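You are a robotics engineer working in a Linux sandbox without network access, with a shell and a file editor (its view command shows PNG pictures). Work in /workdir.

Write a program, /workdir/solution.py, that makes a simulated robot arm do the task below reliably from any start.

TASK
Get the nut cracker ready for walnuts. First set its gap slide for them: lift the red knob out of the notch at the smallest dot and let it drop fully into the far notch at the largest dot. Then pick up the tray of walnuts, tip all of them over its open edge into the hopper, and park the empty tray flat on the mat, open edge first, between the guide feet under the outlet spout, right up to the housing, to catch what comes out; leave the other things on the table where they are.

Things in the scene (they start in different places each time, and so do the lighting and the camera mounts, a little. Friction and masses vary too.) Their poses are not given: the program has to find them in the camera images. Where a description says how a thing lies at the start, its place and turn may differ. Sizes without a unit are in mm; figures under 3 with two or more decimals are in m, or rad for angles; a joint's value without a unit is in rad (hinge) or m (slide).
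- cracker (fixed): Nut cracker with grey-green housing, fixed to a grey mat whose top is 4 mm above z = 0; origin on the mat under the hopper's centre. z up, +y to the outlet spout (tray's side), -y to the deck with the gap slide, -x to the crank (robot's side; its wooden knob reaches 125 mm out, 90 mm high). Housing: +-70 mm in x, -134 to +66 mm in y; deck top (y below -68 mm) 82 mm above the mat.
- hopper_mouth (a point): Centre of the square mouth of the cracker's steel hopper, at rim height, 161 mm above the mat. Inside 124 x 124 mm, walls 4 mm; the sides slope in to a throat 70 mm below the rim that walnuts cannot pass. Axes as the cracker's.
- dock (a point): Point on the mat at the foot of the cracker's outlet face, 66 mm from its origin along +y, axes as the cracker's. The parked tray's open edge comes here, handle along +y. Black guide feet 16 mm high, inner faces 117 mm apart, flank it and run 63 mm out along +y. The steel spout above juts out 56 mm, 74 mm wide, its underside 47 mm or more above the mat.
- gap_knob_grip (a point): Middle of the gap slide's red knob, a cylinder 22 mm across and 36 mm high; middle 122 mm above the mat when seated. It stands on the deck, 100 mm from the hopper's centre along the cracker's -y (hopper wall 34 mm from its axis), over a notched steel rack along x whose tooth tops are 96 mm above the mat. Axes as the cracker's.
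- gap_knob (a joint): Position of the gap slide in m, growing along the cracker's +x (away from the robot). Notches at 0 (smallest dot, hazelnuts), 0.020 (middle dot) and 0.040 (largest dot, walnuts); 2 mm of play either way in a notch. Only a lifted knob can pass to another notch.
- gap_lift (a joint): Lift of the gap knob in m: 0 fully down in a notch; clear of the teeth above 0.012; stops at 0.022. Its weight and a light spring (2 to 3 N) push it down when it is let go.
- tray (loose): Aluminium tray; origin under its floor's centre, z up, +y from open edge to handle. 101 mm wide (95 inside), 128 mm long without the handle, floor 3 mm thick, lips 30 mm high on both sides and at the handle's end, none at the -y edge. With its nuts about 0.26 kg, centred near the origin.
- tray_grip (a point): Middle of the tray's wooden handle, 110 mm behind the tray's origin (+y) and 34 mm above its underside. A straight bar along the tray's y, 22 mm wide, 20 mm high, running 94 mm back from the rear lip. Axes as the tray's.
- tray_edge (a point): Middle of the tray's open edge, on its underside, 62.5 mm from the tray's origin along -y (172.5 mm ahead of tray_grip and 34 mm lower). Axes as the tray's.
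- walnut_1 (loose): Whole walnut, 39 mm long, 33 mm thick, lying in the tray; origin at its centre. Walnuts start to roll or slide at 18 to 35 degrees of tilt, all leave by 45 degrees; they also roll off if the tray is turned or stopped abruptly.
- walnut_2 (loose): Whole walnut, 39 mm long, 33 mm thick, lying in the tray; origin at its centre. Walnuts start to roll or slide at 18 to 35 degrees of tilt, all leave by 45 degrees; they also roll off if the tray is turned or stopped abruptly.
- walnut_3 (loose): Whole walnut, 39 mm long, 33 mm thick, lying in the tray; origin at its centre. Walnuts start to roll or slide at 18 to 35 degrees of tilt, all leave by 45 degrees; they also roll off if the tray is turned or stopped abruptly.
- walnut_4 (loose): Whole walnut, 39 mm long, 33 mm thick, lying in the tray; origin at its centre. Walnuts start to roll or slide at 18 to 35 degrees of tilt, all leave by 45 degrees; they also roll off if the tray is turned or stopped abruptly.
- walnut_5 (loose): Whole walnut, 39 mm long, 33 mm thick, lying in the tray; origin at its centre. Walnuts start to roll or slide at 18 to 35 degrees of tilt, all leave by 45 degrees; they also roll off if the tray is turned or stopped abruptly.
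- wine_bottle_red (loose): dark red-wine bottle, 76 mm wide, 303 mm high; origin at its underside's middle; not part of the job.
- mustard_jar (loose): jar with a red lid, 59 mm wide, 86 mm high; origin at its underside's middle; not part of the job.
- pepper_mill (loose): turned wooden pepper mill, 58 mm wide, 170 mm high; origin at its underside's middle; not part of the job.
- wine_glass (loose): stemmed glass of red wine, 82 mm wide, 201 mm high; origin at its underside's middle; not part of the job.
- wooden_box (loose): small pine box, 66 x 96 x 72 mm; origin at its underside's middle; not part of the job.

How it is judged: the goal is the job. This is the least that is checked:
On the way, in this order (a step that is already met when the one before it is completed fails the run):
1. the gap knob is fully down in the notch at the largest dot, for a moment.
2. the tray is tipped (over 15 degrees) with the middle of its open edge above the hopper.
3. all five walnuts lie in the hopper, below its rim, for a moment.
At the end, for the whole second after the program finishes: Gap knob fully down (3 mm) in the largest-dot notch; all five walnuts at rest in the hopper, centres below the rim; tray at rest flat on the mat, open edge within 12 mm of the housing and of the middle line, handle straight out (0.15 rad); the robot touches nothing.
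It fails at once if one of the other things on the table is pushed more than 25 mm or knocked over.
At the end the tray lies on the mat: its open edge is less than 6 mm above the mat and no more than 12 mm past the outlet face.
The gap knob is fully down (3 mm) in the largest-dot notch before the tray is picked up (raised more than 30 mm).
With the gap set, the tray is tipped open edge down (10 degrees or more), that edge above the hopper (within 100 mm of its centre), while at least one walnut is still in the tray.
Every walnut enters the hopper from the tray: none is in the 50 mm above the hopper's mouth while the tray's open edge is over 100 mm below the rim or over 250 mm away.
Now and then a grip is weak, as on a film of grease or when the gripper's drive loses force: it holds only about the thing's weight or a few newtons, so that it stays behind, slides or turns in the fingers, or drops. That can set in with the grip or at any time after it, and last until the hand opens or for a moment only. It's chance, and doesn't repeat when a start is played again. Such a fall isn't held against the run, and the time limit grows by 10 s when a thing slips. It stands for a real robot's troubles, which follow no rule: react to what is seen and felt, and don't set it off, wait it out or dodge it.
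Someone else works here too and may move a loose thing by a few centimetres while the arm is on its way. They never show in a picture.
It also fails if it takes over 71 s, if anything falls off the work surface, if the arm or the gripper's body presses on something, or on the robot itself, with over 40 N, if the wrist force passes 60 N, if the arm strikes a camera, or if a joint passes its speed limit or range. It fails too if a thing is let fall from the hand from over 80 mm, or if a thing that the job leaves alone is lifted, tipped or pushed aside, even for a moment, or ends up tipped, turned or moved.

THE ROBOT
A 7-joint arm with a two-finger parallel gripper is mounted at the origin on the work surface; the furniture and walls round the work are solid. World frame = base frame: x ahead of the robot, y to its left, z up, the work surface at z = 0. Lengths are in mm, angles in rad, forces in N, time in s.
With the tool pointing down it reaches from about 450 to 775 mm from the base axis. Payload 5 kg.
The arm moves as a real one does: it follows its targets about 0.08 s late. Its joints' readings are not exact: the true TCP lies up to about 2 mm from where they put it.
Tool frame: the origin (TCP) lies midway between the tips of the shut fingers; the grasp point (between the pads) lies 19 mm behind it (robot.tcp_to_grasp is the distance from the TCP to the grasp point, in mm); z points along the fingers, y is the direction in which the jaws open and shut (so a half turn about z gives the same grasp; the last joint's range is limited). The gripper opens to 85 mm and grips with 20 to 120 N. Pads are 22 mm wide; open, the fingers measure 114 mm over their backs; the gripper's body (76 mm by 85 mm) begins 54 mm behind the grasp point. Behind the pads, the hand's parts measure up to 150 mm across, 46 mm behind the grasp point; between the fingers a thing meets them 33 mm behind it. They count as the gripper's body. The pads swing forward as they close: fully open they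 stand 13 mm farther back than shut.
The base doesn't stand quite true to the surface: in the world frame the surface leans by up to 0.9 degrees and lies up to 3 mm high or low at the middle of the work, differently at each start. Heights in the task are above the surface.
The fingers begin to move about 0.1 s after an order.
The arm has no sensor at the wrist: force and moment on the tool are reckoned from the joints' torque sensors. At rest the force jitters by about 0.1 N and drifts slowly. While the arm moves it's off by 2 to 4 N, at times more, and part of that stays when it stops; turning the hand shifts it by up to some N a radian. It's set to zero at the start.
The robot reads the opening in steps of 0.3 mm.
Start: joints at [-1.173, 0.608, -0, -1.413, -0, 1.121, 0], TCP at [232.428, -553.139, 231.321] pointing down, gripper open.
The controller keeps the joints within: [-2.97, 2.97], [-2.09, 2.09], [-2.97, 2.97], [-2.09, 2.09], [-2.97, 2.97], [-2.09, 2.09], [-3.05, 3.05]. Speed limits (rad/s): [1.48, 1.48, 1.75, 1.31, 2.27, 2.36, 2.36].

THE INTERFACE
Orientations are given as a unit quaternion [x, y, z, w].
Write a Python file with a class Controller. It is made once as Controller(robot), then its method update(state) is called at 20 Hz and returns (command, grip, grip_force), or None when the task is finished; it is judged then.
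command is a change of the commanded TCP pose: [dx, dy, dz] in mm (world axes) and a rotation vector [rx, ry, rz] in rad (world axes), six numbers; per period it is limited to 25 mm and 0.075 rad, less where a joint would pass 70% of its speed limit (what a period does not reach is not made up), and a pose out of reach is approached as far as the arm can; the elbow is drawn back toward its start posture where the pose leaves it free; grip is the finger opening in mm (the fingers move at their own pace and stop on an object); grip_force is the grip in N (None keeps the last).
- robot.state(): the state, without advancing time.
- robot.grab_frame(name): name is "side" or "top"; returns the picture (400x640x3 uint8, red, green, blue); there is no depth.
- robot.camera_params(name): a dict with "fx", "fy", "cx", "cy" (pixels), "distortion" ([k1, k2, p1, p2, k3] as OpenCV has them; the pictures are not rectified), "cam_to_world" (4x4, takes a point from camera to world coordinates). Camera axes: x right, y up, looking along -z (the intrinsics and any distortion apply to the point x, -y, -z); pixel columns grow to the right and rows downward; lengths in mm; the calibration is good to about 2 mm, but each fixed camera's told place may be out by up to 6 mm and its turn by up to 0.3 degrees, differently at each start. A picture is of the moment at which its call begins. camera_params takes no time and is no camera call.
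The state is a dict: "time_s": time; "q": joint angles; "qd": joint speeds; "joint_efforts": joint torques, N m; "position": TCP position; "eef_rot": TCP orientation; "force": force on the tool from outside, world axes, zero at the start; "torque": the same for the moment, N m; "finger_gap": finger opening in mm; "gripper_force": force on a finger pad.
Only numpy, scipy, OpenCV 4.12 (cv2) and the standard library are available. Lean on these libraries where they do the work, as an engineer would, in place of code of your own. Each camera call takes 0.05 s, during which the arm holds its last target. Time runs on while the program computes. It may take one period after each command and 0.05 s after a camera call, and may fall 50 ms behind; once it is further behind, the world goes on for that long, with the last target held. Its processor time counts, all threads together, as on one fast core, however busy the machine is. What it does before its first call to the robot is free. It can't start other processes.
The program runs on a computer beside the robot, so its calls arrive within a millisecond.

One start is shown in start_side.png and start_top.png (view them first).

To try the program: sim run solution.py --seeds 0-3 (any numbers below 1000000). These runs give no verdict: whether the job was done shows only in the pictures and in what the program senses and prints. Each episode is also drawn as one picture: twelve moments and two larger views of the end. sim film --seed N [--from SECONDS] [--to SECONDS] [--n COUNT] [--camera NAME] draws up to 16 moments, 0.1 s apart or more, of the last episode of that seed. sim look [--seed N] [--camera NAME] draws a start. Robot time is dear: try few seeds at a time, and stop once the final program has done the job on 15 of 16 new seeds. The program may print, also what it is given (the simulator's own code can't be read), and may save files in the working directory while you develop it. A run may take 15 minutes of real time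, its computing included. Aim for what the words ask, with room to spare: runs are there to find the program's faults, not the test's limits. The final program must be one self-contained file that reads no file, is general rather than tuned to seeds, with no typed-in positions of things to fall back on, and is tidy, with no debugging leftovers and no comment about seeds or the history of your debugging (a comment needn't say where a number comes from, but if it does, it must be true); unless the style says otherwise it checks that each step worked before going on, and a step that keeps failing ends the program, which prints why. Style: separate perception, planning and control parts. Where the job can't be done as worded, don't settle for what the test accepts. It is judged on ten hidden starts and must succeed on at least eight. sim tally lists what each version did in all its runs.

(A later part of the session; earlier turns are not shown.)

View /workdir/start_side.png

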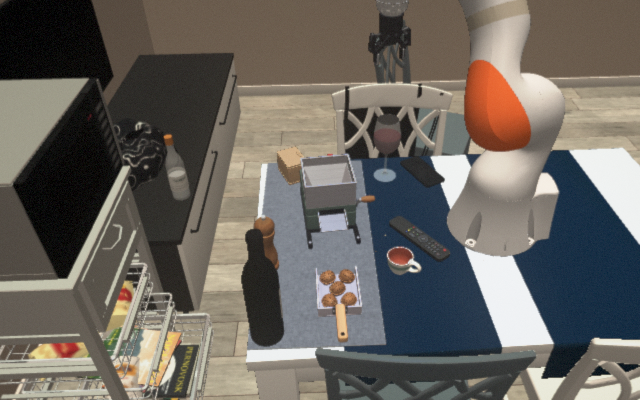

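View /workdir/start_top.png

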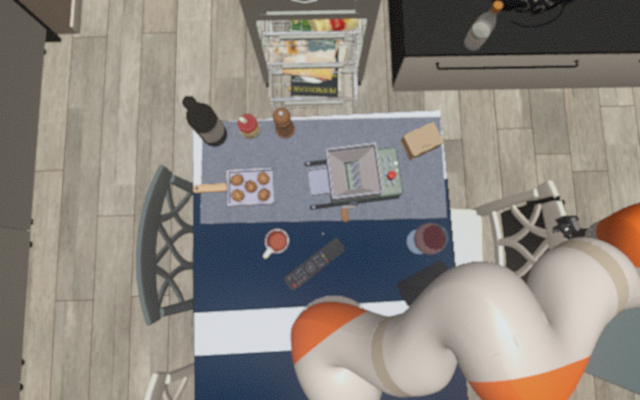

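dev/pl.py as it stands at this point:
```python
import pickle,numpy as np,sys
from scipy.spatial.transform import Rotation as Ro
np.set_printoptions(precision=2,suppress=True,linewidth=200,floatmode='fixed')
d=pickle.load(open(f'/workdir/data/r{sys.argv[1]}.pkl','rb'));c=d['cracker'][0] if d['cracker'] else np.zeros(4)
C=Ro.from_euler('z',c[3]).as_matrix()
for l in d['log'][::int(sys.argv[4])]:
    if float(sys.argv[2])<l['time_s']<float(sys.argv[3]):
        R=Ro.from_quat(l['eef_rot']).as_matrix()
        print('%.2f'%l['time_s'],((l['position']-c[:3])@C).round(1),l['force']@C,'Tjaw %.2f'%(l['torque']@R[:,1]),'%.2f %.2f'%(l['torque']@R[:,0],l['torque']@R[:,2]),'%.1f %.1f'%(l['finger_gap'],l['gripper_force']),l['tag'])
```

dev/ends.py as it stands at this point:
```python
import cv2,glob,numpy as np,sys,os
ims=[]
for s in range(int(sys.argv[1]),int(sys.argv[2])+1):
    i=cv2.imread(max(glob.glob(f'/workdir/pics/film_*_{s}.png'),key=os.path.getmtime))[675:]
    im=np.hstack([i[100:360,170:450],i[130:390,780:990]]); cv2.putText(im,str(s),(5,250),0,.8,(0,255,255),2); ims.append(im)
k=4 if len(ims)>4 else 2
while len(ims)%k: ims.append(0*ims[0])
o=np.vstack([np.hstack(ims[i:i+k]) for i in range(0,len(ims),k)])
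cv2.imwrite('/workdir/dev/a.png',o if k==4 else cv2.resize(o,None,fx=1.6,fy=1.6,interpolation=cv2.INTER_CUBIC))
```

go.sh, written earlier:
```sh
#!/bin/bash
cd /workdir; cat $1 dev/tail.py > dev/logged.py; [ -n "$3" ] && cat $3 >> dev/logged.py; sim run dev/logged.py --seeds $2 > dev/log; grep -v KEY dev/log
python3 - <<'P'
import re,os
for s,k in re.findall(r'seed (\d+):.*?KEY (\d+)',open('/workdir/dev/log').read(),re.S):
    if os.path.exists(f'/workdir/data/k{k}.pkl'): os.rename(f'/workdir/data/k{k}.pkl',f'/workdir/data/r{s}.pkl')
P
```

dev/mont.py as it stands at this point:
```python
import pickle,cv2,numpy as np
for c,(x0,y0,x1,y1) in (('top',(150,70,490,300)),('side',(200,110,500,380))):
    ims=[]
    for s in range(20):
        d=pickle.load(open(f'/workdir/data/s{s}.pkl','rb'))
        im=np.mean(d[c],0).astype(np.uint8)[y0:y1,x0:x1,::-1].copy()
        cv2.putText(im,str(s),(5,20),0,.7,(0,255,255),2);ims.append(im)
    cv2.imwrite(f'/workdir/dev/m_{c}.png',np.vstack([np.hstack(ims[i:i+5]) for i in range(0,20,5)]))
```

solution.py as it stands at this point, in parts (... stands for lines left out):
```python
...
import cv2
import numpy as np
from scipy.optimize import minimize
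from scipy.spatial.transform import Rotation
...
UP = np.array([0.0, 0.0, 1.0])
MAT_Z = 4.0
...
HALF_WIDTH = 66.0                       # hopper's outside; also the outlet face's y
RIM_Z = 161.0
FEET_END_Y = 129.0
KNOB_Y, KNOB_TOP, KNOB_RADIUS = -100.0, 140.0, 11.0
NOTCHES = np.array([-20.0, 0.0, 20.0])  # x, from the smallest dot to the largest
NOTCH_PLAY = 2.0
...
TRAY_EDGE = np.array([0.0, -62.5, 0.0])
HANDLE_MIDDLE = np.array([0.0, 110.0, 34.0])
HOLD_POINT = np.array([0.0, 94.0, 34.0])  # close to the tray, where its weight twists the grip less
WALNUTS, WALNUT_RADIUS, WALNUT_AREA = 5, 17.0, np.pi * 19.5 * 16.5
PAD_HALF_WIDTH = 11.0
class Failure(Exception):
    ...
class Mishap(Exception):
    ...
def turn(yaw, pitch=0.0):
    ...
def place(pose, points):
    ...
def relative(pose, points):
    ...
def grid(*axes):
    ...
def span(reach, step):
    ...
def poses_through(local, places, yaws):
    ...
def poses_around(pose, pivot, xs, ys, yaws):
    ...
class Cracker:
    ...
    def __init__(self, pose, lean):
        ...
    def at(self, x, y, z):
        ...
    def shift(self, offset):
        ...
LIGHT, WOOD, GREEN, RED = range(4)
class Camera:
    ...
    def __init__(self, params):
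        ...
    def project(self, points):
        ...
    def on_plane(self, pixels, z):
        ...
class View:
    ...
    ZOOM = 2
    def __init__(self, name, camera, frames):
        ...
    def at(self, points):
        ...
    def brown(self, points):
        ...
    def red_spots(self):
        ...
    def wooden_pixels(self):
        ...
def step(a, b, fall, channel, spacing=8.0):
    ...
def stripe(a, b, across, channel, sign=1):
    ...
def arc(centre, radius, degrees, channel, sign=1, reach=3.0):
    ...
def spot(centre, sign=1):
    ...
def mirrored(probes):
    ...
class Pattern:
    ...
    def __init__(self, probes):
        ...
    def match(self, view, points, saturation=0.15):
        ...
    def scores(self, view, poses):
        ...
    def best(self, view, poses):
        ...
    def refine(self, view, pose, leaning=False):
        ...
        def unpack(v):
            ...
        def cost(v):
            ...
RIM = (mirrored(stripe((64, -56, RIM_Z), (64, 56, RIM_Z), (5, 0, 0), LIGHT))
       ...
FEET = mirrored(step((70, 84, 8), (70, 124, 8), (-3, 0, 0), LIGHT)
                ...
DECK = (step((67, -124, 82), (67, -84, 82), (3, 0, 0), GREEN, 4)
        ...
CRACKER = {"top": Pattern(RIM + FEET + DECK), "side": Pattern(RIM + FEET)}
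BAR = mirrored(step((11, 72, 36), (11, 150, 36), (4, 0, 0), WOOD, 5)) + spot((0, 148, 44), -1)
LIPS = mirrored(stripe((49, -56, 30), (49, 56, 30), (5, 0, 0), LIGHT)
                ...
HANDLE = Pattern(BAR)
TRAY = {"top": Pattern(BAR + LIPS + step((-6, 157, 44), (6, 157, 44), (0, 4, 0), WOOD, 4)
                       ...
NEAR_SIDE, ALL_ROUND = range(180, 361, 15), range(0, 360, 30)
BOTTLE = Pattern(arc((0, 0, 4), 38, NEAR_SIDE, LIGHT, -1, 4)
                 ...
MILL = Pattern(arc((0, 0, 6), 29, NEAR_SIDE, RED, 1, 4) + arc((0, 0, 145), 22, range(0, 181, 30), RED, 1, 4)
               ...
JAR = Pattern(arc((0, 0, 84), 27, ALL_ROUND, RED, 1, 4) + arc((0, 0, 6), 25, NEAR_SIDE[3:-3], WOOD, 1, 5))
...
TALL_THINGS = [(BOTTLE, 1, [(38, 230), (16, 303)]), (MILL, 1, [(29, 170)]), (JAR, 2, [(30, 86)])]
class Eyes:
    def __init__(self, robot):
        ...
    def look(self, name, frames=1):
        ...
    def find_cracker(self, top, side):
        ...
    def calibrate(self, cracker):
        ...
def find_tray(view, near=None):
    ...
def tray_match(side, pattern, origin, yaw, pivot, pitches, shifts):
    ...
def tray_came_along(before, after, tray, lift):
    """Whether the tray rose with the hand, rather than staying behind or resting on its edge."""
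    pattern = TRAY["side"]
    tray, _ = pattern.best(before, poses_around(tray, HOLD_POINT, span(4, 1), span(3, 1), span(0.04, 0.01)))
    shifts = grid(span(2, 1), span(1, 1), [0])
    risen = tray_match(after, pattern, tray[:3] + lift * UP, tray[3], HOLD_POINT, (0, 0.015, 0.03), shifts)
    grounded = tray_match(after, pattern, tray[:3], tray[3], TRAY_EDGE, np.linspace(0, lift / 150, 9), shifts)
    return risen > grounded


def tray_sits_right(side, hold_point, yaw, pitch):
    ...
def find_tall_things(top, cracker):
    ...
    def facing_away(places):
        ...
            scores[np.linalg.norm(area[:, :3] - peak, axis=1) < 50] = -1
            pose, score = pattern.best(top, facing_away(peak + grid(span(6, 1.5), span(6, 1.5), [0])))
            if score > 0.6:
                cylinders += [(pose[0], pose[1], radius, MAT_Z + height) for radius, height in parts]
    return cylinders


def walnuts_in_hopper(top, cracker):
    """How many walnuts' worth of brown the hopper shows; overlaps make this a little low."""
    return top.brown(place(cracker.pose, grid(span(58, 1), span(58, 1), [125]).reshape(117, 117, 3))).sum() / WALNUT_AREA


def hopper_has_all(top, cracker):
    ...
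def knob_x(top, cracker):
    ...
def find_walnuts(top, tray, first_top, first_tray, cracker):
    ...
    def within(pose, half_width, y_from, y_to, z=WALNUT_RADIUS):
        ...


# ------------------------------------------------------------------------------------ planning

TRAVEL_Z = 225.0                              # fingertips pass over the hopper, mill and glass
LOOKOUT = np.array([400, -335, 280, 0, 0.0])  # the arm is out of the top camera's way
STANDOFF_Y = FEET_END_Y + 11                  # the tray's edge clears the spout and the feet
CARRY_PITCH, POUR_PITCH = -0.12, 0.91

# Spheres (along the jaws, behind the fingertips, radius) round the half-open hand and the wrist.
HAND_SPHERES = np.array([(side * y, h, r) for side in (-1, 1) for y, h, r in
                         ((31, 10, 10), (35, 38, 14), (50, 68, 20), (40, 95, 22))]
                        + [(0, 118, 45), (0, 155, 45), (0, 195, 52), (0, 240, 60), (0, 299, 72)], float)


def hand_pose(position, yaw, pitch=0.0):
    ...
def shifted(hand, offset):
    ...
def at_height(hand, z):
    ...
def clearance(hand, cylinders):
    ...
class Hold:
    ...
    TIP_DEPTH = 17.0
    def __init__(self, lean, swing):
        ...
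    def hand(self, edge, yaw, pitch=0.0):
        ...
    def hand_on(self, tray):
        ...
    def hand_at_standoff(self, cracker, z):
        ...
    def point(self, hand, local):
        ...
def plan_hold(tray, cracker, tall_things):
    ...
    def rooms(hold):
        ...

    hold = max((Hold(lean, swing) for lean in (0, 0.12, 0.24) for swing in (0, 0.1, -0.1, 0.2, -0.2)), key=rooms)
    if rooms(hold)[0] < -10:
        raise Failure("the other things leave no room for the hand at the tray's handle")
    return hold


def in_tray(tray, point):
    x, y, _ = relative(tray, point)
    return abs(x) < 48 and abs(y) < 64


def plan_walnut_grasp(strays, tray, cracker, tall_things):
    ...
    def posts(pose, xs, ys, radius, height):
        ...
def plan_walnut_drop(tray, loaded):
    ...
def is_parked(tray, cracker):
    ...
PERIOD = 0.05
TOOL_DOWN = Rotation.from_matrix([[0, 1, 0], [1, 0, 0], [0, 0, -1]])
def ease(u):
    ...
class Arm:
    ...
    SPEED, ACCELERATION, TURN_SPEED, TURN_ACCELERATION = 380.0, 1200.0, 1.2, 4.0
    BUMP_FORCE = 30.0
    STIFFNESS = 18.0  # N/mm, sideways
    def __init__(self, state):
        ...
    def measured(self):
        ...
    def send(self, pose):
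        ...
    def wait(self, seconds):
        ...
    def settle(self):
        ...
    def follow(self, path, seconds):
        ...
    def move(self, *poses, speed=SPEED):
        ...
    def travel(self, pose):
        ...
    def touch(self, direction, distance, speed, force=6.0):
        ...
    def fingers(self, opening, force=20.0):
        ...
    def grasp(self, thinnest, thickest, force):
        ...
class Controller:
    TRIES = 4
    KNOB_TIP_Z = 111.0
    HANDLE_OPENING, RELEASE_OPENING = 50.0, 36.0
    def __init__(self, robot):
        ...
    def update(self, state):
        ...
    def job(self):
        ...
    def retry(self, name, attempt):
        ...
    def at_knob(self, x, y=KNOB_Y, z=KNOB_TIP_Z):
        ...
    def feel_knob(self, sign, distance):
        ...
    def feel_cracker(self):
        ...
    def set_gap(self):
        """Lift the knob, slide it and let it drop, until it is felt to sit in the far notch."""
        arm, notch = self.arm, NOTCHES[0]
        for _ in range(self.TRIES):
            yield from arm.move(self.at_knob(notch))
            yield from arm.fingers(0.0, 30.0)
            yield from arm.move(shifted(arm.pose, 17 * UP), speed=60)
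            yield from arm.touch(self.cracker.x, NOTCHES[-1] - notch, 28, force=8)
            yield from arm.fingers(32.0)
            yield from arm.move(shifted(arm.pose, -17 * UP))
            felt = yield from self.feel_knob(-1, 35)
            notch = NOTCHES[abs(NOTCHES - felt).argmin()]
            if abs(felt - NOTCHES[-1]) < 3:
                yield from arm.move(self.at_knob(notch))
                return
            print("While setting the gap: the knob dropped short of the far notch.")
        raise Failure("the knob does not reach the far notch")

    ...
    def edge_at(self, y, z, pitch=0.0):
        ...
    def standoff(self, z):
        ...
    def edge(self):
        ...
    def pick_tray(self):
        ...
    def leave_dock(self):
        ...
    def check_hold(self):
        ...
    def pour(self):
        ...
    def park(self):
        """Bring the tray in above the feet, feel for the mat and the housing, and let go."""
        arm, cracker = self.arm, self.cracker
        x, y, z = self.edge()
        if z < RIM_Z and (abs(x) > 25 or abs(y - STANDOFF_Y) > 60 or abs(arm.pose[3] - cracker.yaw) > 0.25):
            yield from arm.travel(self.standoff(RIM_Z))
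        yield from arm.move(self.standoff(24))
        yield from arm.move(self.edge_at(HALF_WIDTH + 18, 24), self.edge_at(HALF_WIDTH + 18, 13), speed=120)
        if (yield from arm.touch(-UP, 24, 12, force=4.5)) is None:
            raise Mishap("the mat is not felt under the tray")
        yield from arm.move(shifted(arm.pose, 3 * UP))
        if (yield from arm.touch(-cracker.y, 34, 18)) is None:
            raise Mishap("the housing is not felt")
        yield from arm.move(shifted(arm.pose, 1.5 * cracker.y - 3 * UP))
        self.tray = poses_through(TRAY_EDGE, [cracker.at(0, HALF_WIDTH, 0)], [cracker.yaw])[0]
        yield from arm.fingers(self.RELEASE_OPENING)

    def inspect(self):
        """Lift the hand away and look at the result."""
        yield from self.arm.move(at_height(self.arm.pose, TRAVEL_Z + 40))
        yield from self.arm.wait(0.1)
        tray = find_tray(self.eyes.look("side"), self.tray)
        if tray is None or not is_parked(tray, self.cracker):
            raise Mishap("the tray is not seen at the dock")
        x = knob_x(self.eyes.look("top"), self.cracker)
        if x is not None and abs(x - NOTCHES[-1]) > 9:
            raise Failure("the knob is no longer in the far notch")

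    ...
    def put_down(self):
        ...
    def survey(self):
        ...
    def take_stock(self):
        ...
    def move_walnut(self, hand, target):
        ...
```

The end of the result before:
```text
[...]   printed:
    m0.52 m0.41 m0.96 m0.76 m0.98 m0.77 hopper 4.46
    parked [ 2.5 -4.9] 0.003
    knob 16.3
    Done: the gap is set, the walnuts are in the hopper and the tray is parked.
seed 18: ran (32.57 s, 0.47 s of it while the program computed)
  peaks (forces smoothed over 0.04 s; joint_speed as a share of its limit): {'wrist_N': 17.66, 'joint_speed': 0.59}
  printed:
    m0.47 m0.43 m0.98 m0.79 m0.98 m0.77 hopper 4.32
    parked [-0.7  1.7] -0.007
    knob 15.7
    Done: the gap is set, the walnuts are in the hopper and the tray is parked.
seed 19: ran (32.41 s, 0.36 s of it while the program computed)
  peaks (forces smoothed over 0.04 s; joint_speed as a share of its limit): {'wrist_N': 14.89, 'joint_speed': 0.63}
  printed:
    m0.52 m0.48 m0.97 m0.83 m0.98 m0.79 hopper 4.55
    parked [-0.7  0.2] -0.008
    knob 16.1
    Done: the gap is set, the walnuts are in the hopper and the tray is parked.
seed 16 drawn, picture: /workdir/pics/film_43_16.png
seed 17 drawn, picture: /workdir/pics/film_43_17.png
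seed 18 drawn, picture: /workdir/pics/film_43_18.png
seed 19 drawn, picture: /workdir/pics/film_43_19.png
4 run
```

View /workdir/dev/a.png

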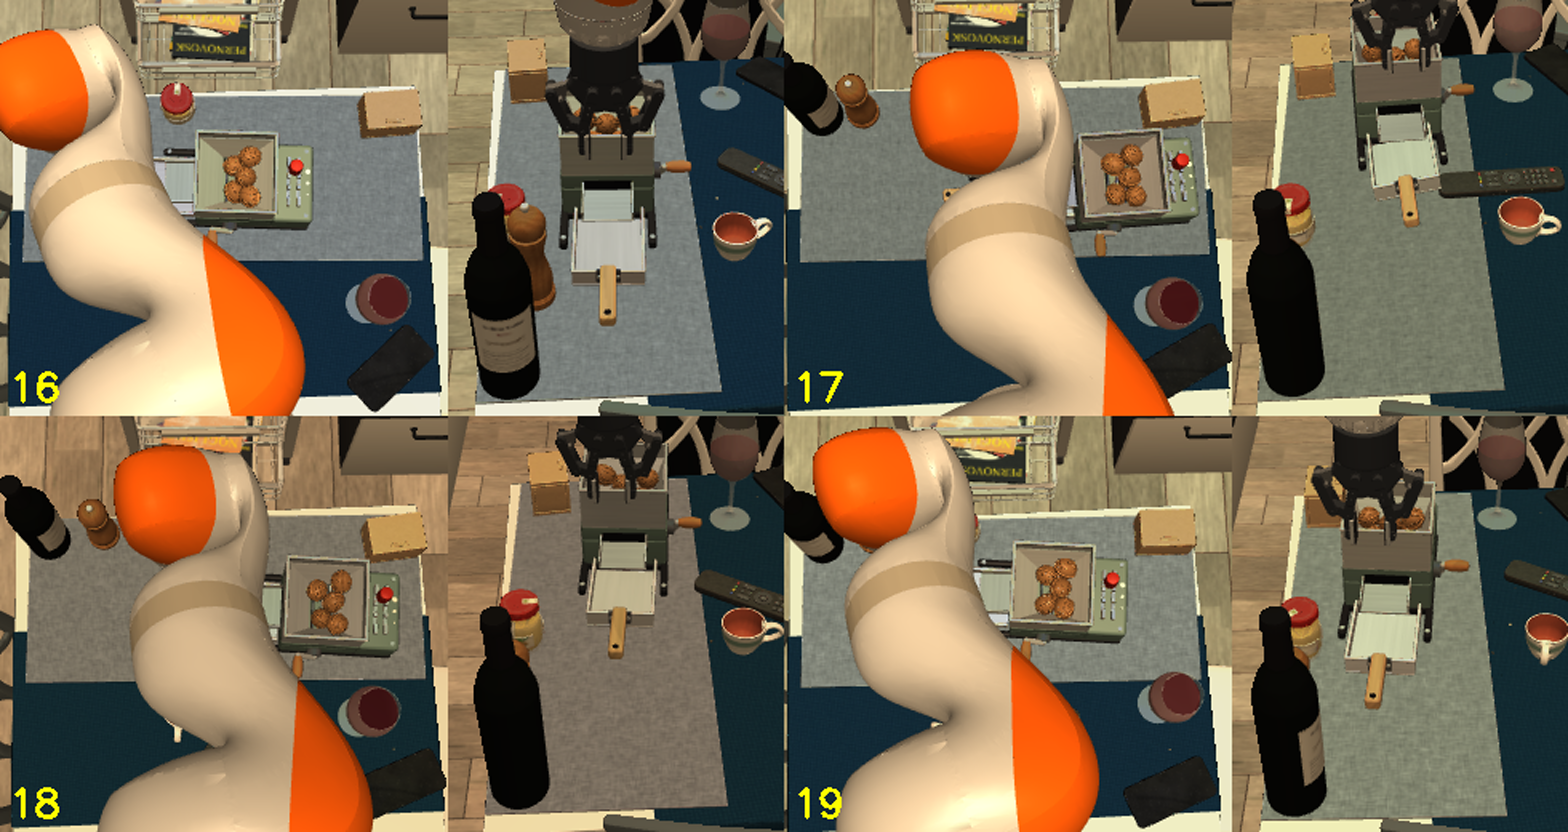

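```bash
cd /workdir; python3 dev/pl.py 17 25.5 31 2; python3 - <<'E'
import pickle,cv2,numpy as np
rows=[]
for s in (16,17,18,19):
    d=pickle.load(open(f'/workdir/data/r{s}.pkl','rb'))
    F=[f for n,i,f in d['frames'] if n=='side']
    import sys; sys.path.insert(0,'/workdir'); from solution import *
    cam=Camera(d['params']['side']); cam.origin=d['cams']['side'][3]
    I=[i for n,i,f in d['frames'] if n=='side']
    u,v=cam.project(d['log'][I[4]]['position']).astype(int)
    u2,v2=cam.project(d['log'][-1]['position']*[1,1,0]).astype(int)
    rows.append(np.vstack([cv2.resize(f,None,fx=4.5,fy=4.5,interpolation=cv2.INTER_CUBIC) for f in (F[4][v-55:v+35,u-50:u+50,::-1],F[5][v-55:v+35,u-50:u+50,::-1],F[-1][v2-75:v2+15,u2-50:u2+50,::-1])]))
cv2.imwrite('/workdir/dev/a.png',np.hstack(rows))
E
```

View /workdir/dev/a.png

```text
25.55 [ -0.90 261.70 238.20] [ 0.56 -2.24 -0.69] Tjaw 0.19 -0.22 0.37 20.2 128.0 pour/move/follow/send
25.65 [ -0.90 274.30 225.30] [-0.15 -2.81 -2.89] Tjaw 0.74 0.01 0.67 20.2 128.0 pour/move/follow/send
25.75 [ -0.80 285.00 214.40] [ 0.82 -2.79 -2.04] Tjaw 0.94 -0.00 0.74 20.2 128.0 pour/move/follow/send
25.85 [ -0.80 292.00 207.40] [-0.30 -2.45 -1.85] Tjaw 1.11 -0.30 0.88 20.2 128.0 pour/settle/wait/send
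25.95 [ -0.80 294.20 205.10] [ 0.03 -3.75 -1.80] Tjaw 1.01 -0.12 0.81 20.2 128.0 pour/settle/wait/send
26.05 [ -0.70 294.30 204.90] [-0.02 -4.36 -1.42] Tjaw 0.96 -0.13 0.78 20.2 128.0 park/move/follow/send
26.25 [ -0.50 294.20 203.80] [-0.37 -4.52  0.29] Tjaw 1.00 -0.16 0.85 20.2 128.0 park/move/follow/send
26.35 [ -0.40 294.30 195.50] [ 1.35 -3.66 -0.32] Tjaw 0.83 0.31 0.58 20.2 128.0 park/move/follow/send
26.45 [ -0.30 294.50 178.90] [-0.24 -2.69 -0.11] Tjaw 0.63 -0.17 0.51 20.2 128.0 park/move/follow/send
26.55 [ -0.20 294.80 156.10] [ 0.88 -3.21 -0.40] Tjaw 0.73 0.04 0.53 20.2 128.0 park/move/follow/send
26.65 [ -0.10 295.10 130.00] [ 1.08 -3.98 -0.29] Tjaw 0.85 -0.09 0.68 20.2 128.0 park/move/follow/send
26.75 [ -0.10 295.50 103.10] [ 0.87 -4.48 -0.52] Tjaw 0.91 -0.21 0.77 20.2 128.0 park/move/follow/send
26.85 [ -0.10 295.80  78.30] [ 0.84 -3.28 -1.37] Tjaw 0.70 -0.16 0.56 20.2 128.0 park/move/follow/send
26.95 [ -0.20 296.00  58.00] [ 0.48 -4.12 -2.08] Tjaw 0.87 -0.20 0.72 20.2 128.0 park/move/follow/send
27.05 [ -0.40 296.10  45.30] [-0.13 -3.97 -2.98] Tjaw 0.84 -0.31 0.72 20.2 128.0 park/move/follow/send
27.15 [ -0.30 295.50  41.30] [ 0.44 -2.14 -1.55] Tjaw 0.74 -0.16 0.53 20.2 128.0 park/move/follow/send
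27.25 [ -0.20 291.10  40.90] [-0.22 -2.44 -1.17] Tjaw 0.85 -0.22 0.66 20.2 128.0 park/move/follow/send
27.35 [ -0.10 282.40  41.00] [ 0.66 -2.63 -1.05] Tjaw 0.76 -0.07 0.54 20.2 128.0 park/move/follow/send
27.45 [ -0.10 271.20  41.00] [ 0.58 -3.02 -1.21] Tjaw 0.69 -0.04 0.52 20.2 128.0 park/move/follow/send
27.55 [ -0.10 259.40  41.00] [ 0.66 -3.04 -0.60] Tjaw 0.56 -0.14 0.45 20.2 128.0 park/move/follow/send
27.65 [ -0.10 249.20  41.00] [ 0.51 -3.77 -1.21] Tjaw 0.63 -0.07 0.52 20.2 128.0 park/move/follow/send
27.75 [ -0.10 242.40  40.40] [ 0.73 -4.15  0.59] Tjaw 0.53 -0.11 0.49 20.2 128.0 park/move/follow/send
27.85 [  0.00 240.50  35.90] [ 0.49 -3.41  0.48] Tjaw 0.61 -0.36 0.54 20.2 128.0 park/move/follow/send
27.95 [ -0.10 240.30  31.10] [ 1.93 -2.55  6.47] Tjaw 0.57 0.07 0.64 20.2 129.2 park/touch/wait/send
28.05 [  0.00 240.40  30.20] [ 0.92 -1.83 13.56] Tjaw 0.45 0.43 0.76 20.2 130.0 park/touch/send
28.15 [  0.10 240.50  29.80] [ 0.78 -0.53 17.95] Tjaw 0.48 0.52 0.82 20.2 130.6 park/touch/send
28.25 [  0.20 240.60  29.10] [ 1.40 -0.09 21.78] Tjaw 0.40 0.82 0.86 20.2 131.4 park/touch/wait/send
28.35 [  0.00 240.40  30.10] [-0.57 -3.61 12.66] Tjaw 0.09 0.50 0.76 20.2 129.8 park/move/follow/send
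28.45 [ -0.10 240.30  31.20] [ 0.16 -4.65  2.32] Tjaw 0.28 0.07 0.57 20.2 128.5 park/touch/wait/send
28.55 [ -0.00 240.30  32.90] [-0.22 -2.97 -0.95] Tjaw 0.67 -0.20 0.55 20.2 128.0 park/touch/wait/send
28.65 [ -0.10 240.20  33.10] [-0.18 -2.38 -1.30] Tjaw 0.64 -0.19 0.49 20.2 128.0 park/touch/send
28.75 [ -0.10 239.00  33.10] [ 0.43 -2.22 -1.11] Tjaw 0.54 -0.10 0.39 20.2 128.0 park/touch/send
28.85 [ -0.10 237.20  33.10] [ 0.38 -2.66 -1.34] Tjaw 0.61 -0.06 0.46 20.2 128.0 park/touch/send
28.95 [ -0.10 235.40  33.10] [ 0.26 -3.15 -1.49] Tjaw 0.70 -0.05 0.53 20.2 128.0 park/touch/send
29.05 [ -0.10 233.60  33.10] [ 0.72 -3.23 -0.99] Tjaw 0.71 -0.08 0.55 20.2 128.0 park/touch/send
29.15 [ -0.10 231.90  33.10] [ 1.23 -3.36 -1.15] Tjaw 0.73 0.05 0.54 20.2 128.0 park/touch/send
29.25 [ -0.10 230.10  33.10] [ 1.22 -3.09 -0.84] Tjaw 0.69 0.02 0.50 20.2 128.0 park/touch/send
29.35 [ -0.10 228.30  33.10] [ 0.97 -3.32 -1.05] Tjaw 0.74 -0.01 0.55 20.2 128.0 park/touch/send
29.45 [ -0.10 226.50  33.10] [ 0.86 -3.55 -0.72] Tjaw 0.76 -0.08 0.59 20.2 128.0 park/touch/send
29.55 [ -0.10 224.70  33.10] [ 1.36 -3.48 -0.62] Tjaw 0.74 -0.01 0.56 20.2 128.0 park/touch/send
29.65 [ -0.10 222.90  33.10] [ 1.86 -3.77 -0.27] Tjaw 0.79 0.01 0.60 20.2 128.0 park/touch/send
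29.75 [ -0.10 221.10  33.10] [ 1.68 -4.16 -0.05] Tjaw 0.85 -0.05 0.68 20.2 128.0 park/touch/send
29.85 [ -0.10 219.70  33.10] [-0.91  9.05  0.74] Tjaw 3.70 0.30 0.44 20.2 128.2 park/touch/send
29.95 [ -0.00 220.10  33.10] [ 1.13 -2.71 -0.74] Tjaw 1.33 -0.15 0.66 20.2 128.0 park/touch/wait/send
30.05 [ -0.10 220.70  33.00] [ 0.61 -4.94 -0.12] Tjaw 0.98 -0.16 0.82 20.2 128.0 park/move/follow/send
30.15 [ -0.00 221.40  31.50] [-0.00 -4.69 -0.44] Tjaw 0.97 -0.35 0.84 20.2 128.0 park/fingers/wait/send
30.25 [ -0.10 222.00  30.30] [ 0.28 -5.96  5.82] Tjaw 0.23 -0.12 0.70 20.2 128.9 park/fingers/wait/send
30.35 [ -0.00 222.20  30.10] [ 0.05 -4.44  1.79] Tjaw 0.78 -0.29 0.80 33.5 0.0 park/fingers/wait/send
30.45 [ -0.00 222.20  30.10] [ 0.09 -4.43  1.86] Tjaw 0.78 -0.32 0.80 36.1 0.0 inspect/move/follow/send
30.55 [ -0.10 222.10  31.30] [ 0.44 -3.71 -0.30] Tjaw 0.64 -0.21 0.65 36.1 0.0 inspect/move/follow/send
30.65 [ -0.30 222.20  40.00] [-0.74 -4.08 -1.38] Tjaw 0.77 -0.24 0.77 36.1 0.0 inspect/move/follow/send
30.75 [ -0.20 222.20  57.90] [-0.59 -4.42  0.09] Tjaw 0.79 -0.39 0.83 36.1 0.0 inspect/move/follow/send
30.85 [ -0.00 222.10  83.00] [ 0.86 -4.45 -0.54] Tjaw 0.86 0.06 0.77 36.1 0.0 inspect/move/follow/send
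30.95 [  0.10 222.10 112.90] [ 0.72 -4.05 -0.83] Tjaw 0.79 0.20 0.67 36.1 0.0 inspect/move/follow/send
```

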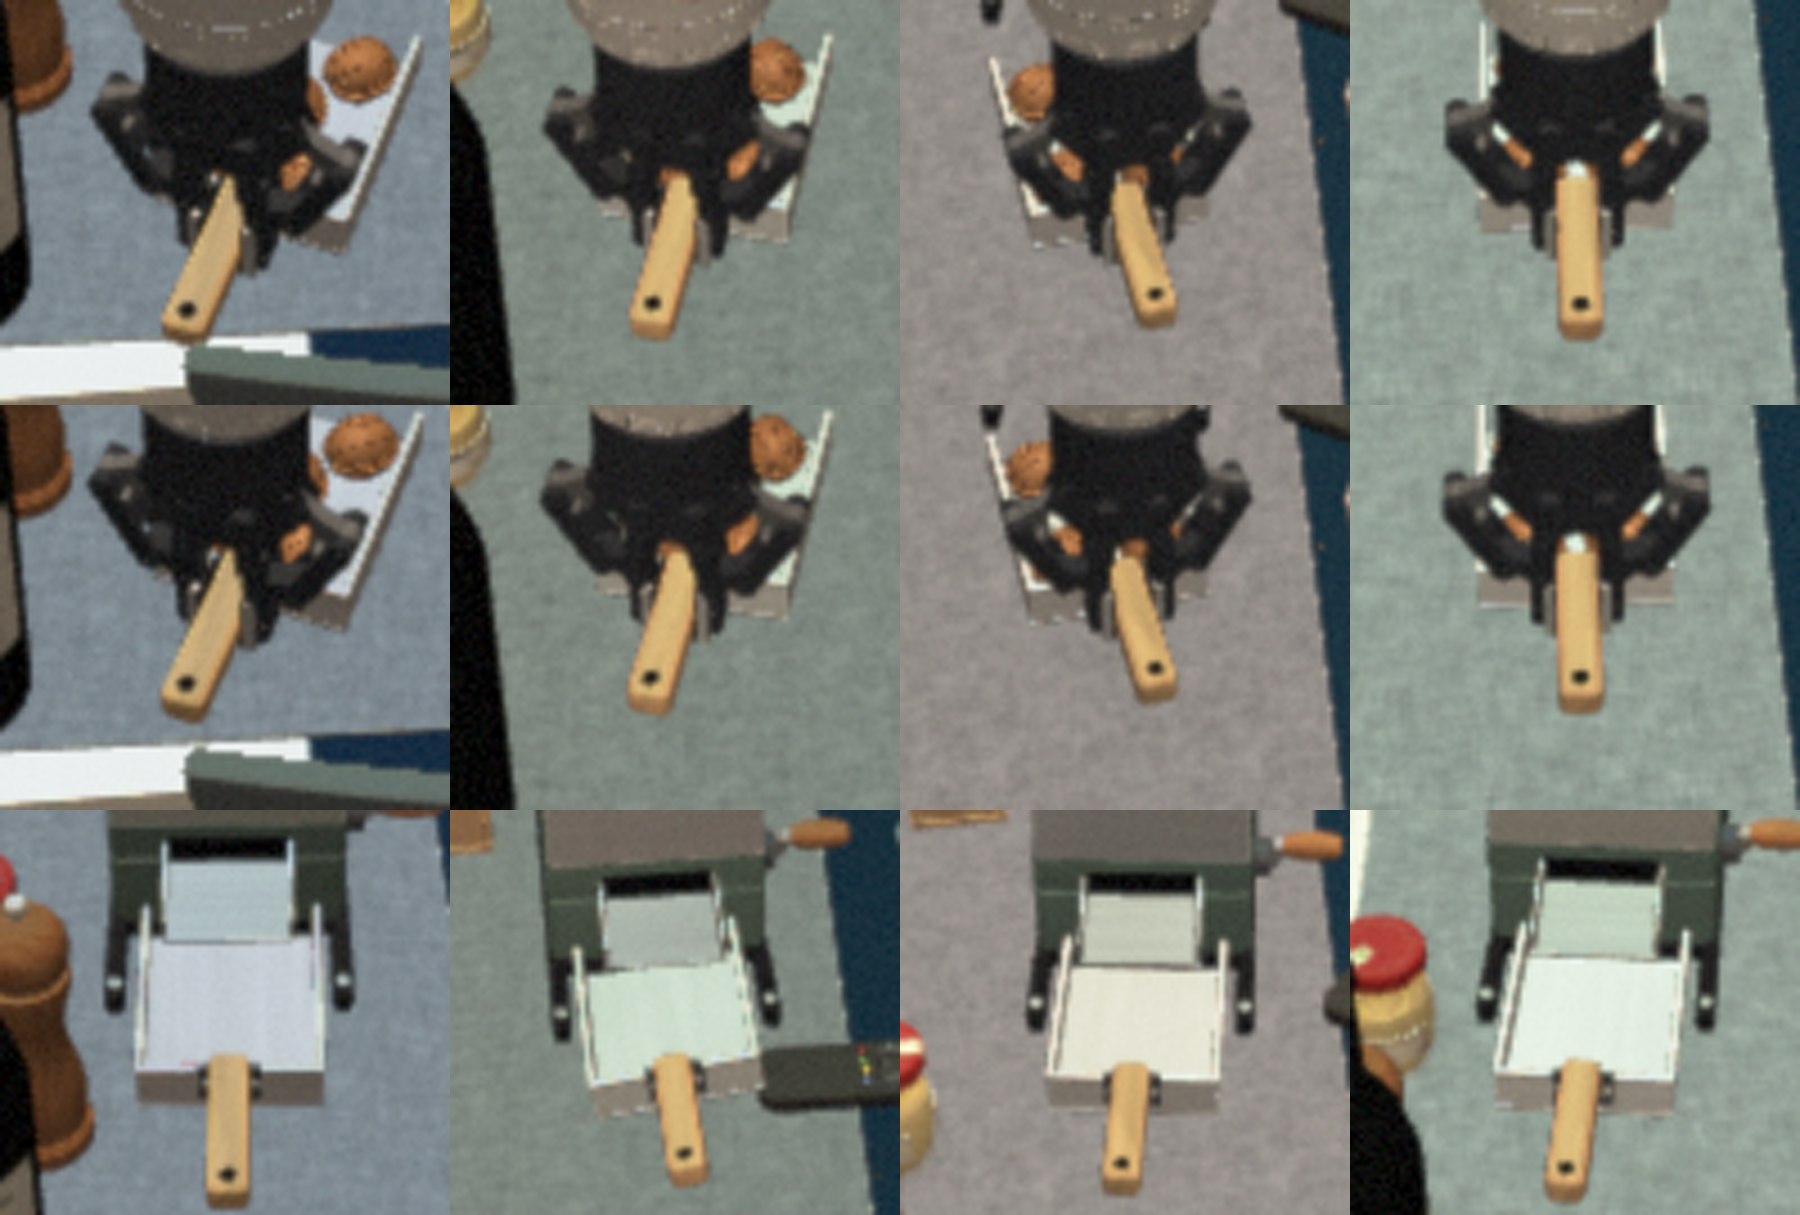

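```bash
cd /workdir; python3 - <<'E'
t=open('solution.py').read()
def rep(a,b):
    global t
    assert t.count(a)==1,a
    t=t.replace(a,b)
rep("return risen > grounded\n","return risen > grounded - 0.02\n")
rep('''def walnuts_in_hopper(''','''def find_low_things(top, cracker):
    """Points (x, y in the cracker's frame) of dark, flat things on the mat in front of the feet."""
    xs, ys = span(80, 1), np.arange(FEET_END_Y + 8, 210)
    local = grid(xs, ys, [10]).reshape(len(ys), len(xs), 3)
    seen = top.at(place(cracker.pose, local))
    dark = seen[..., LIGHT] < np.median(seen[..., LIGHT]) - 0.3
    grey = abs(seen[..., WOOD] - np.median(seen[..., WOOD])) < 0.2
    mask = cv2.morphologyEx((dark & grey).astype(np.uint8), cv2.MORPH_OPEN, np.ones((9, 9), np.uint8))
    return local[mask > 0, :2]


def walnuts_in_hopper(''')
rep('''def in_tray(''','''def dock_offset(dodge):
    """The parked tray's (x, yaw) relative to the dock. Up to MAX_DODGE it stays clear of the feet."""
    return 1.0 * dodge, -0.03 * dodge


def plan_dodge(low_things):
    """How far toward +x to park the tray so that it does not come to rest on a thing beside it."""
    def room(dodge):
        x, yaw = dock_offset(dodge)
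        beyond_edge = low_things - [x, HALF_WIDTH]
        across, along = (beyond_edge @ turn(yaw).as_matrix()[:2, :2]).T
        return np.maximum(abs(across) - 50.5, along - 131).min(initial=8)

    return max(sorted(span(MAX_DODGE, 0.5), key=abs), key=room)


def in_tray(''')
rep('''CARRY_PITCH, POUR_PITCH = -0.12, 0.91
''','''CARRY_PITCH, POUR_PITCH = -0.12, 0.91
MAX_DODGE = 2.0
''')
a=t.index("        yield from arm.move(self.edge_at(HALF_WIDTH + 18, 24)"); b=t.index("        yield from arm.move(shifted(arm.pose, 3 * UP))")
t=t[:a]+'''        yield from self.lower_between_feet()
'''+t[b:]
rep('''    def inspect(self):''','''    def lower_between_feet(self):
        """Lower the tray until it meets the mat, stepping aside if it lands on something higher."""
        arm, cracker = self.arm, self.cracker
        dodge = plan_dodge(find_low_things(self.first_top, cracker))
        for _ in range(3):
            x, yaw = dock_offset(dodge)
            yield from arm.move(self.hold.hand(cracker.at(x, HALF_WIDTH + 18, 24), cracker.yaw + yaw), speed=120)
            yield from arm.wait(0.1)
            moment = arm.state["torque"] @ cracker.y
            if (yield from arm.touch(-UP, 35, 15, force=4.5)) is None:
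                raise Mishap("the mat is not felt under the tray")
            if self.edge()[2] < 11:
                return
            dodge = np.clip(dodge + np.sign(arm.state["torque"] @ cracker.y - moment), -MAX_DODGE, MAX_DODGE)
            yield from arm.move(shifted(arm.pose, (24 - self.edge()[2]) * UP))
        raise Mishap("the tray lands on something above the mat")

    def inspect(self):''')
rep('''                yield from arm.move(self.at_knob(notch))
                return''','''                yield from arm.move(self.at_knob(notch))
                yield from arm.fingers(2 * KNOB_RADIUS + 0.5)  # nudges it to the middle of its play
                yield from arm.fingers(32.0)
                return''')
open('solution.py','w').write(t)
E
cat > dev/t4.py <<'E'
import sys,pickle; sys.path.insert(0,'.')
from solution import *
for s in range(20):
    d=pickle.load(open(f'data/s{s}.pkl','rb'))
    class Rb:
        def camera_params(s,n): return d[n+'_p']
        def grab_frame(s,n): return d[n][0]
    E=Eyes(Rb()); T=E.look('top');S=E.look('side')
    c=E.find_cracker(T,S); E.calibrate(c); L=find_low_things(T,c)
    print(s,len(L),(L.min(0),L.max(0)) if len(L) else '',plan_dodge(L))
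E
python3 dev/t4.py
cat >> dev/tail.py <<'E'
_lbf=_Base.lower_between_feet
def _l(s):
    try: yield from _lbf(s)
    finally: print('down',s.edge().round(1),'lean',s.hold.lean,s.hold.swing)
_Base.lower_between_feet=_l
E
cat > dev/inj.py <<'E'
_B2=Controller
class Controller(_B2):
    t0=None; over=False
    def update(s,st):
        where,zmin,tiltmin,dur,opening=MODE[s._key]
        tag=s._r.log[-1]['tag'] if s._r.log else ''
        tilt=np.arccos(min(1,-Rotation.from_quat(st['eef_rot']).as_matrix()[2,2]))
        if s.t0 is None and tag.startswith(where) and st['position'][2]>zmin and tilt>=tiltmin and s.arm.opening==0 and st['finger_gap']<22:
            s.t0=st['time_s']; print('inject',where,round(s.t0,1))
        if s.t0 is not None and not s.over and (s.arm.opening>0 or st['time_s']>s.t0+dur): s.over=True; s.t1=st['time_s']
        on=s.t0 is not None and not s.over
        if s.t0 is not None and (on or st['time_s']<s.t1+.3) and st['finger_gap']>18: st=dict(st,gripper_force=120.)
        out=super().update(st)
        if on and out is not None: out=(out[0],opening if st['finger_gap']>18 else 0,20)
        return out
E
cat > dev/mode.py <<'E'
import pickle,sys
m={int(pickle.load(open(f'/workdir/data/s{s}.pkl','rb'))['top_p']['cam_to_world'][0,3]*1e4):v for s,v in eval(sys.argv[1]).items()}
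open('/workdir/dev/inj2.py','w').write(open('/workdir/dev/inj.py').read()+f'MODE={m}\n')
E
python3 dev/mode.py "{15:('pick_tray/grasp',0,0,99,21.95),16:('pour/move',110,0,99,21.95),17:('set_gap/fingers',0,0,99,23),18:('pour/follow',0,.5,.3,21.98)}"; dev/go.sh solution.py 15-18 dev/inj2.py; python3 dev/ends.py 15 18
```

View /workdir/dev/a.png

```text
0 0  0.0
1 0  0.0
2 0  0.0
3 0  0.0
4 0  0.0
5 0  0.0
6 0  0.0
7 0  0.0
8 0  0.0
9 0  0.0
10 0  0.0
11 0  0.0
12 0  0.0
13 0  0.0
14 0  0.0
15 0  0.0
16 0  0.0
17 1215 (array([-80., 162.]), array([-51., 204.])) 2.0
18 0  0.0
19 0  0.0
seed 15: ran (33.77 s, 0.57 s of it while the program computed)
  peaks (forces smoothed over 0.04 s; joint_speed as a share of its limit): {'wrist_N': 19.44, 'joint_speed': 0.65}
  printed:
    m0.58 m0.48 m0.95 m0.76 m0.94 m0.71 hopper 4.20
    down [ 0.1 84.   4.2] lean 0.12 0.2
    parked [-1.1 -0.2] -0.009
    knob 17.9
    Done: the gap is set, the walnuts are in the hopper and the tray is parked.
seed 16: stopped at 24.86 s: the force at the wrist passed 60 N (24.86 s, 0.3 s of it while the program computed)
  peaks (forces smoothed over 0.04 s; joint_speed as a share of its limit): {'wrist_N': 69.19, 'joint_speed': 0.47}
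  printed:
    m0.61 m0.50 inject pour/move 20.2
    m0.11 m0.35 With the tray: the tray slipped in the fingers.
seed 17: ran (37.65 s, 0.45 s of it while the program computed)
  peaks (forces smoothed over 0.04 s; joint_speed as a share of its limit): {'wrist_N': 16.22, 'joint_speed': 0.56}
  printed:
    inject set_gap/fingers 9.9
    While setting the gap: the knob dropped short of the far notch.
    m0.52 m0.41 m0.96 m0.81 m0.98 m0.77 hopper 4.48
    down [ 1.9 83.7  2.7] lean 0 0
    parked [0.4 4.1] -0.067
    knob 17.9
    Done: the gap is set, the walnuts are in the hopper and the tray is parked.
seed 18: ran (46.8 s, 0.85 s of it while the program computed)
  peaks (forces smoothed over 0.04 s; joint_speed as a share of its limit): {'wrist_N': 17.66, 'joint_speed': 0.59}
  printed:
    m0.46 m0.46 m0.98 m0.80 inject pour/follow 22.1
    m0.97 m0.92 hopper 4.42
    down [-2.1 83.9 24. ] lean 0 0
    With the tray: the tray lands on something above the mat.
    hopper 4.41
    m0.52 m0.48 down [-0.1 83.9  1.1] lean 0 0
    parked [0.  1.5] -0.002
    knob 17.4
    Done: the gap is set, the walnuts are in the hopper and the tray is parked.
seed 15 drawn, picture: /workdir/pics/film_47_15.png
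seed 16 drawn, picture: /workdir/pics/film_47_16.png
seed 17 drawn, picture: /workdir/pics/film_47_17.png
seed 18 drawn, picture: /workdir/pics/film_47_18.png
4 run
```

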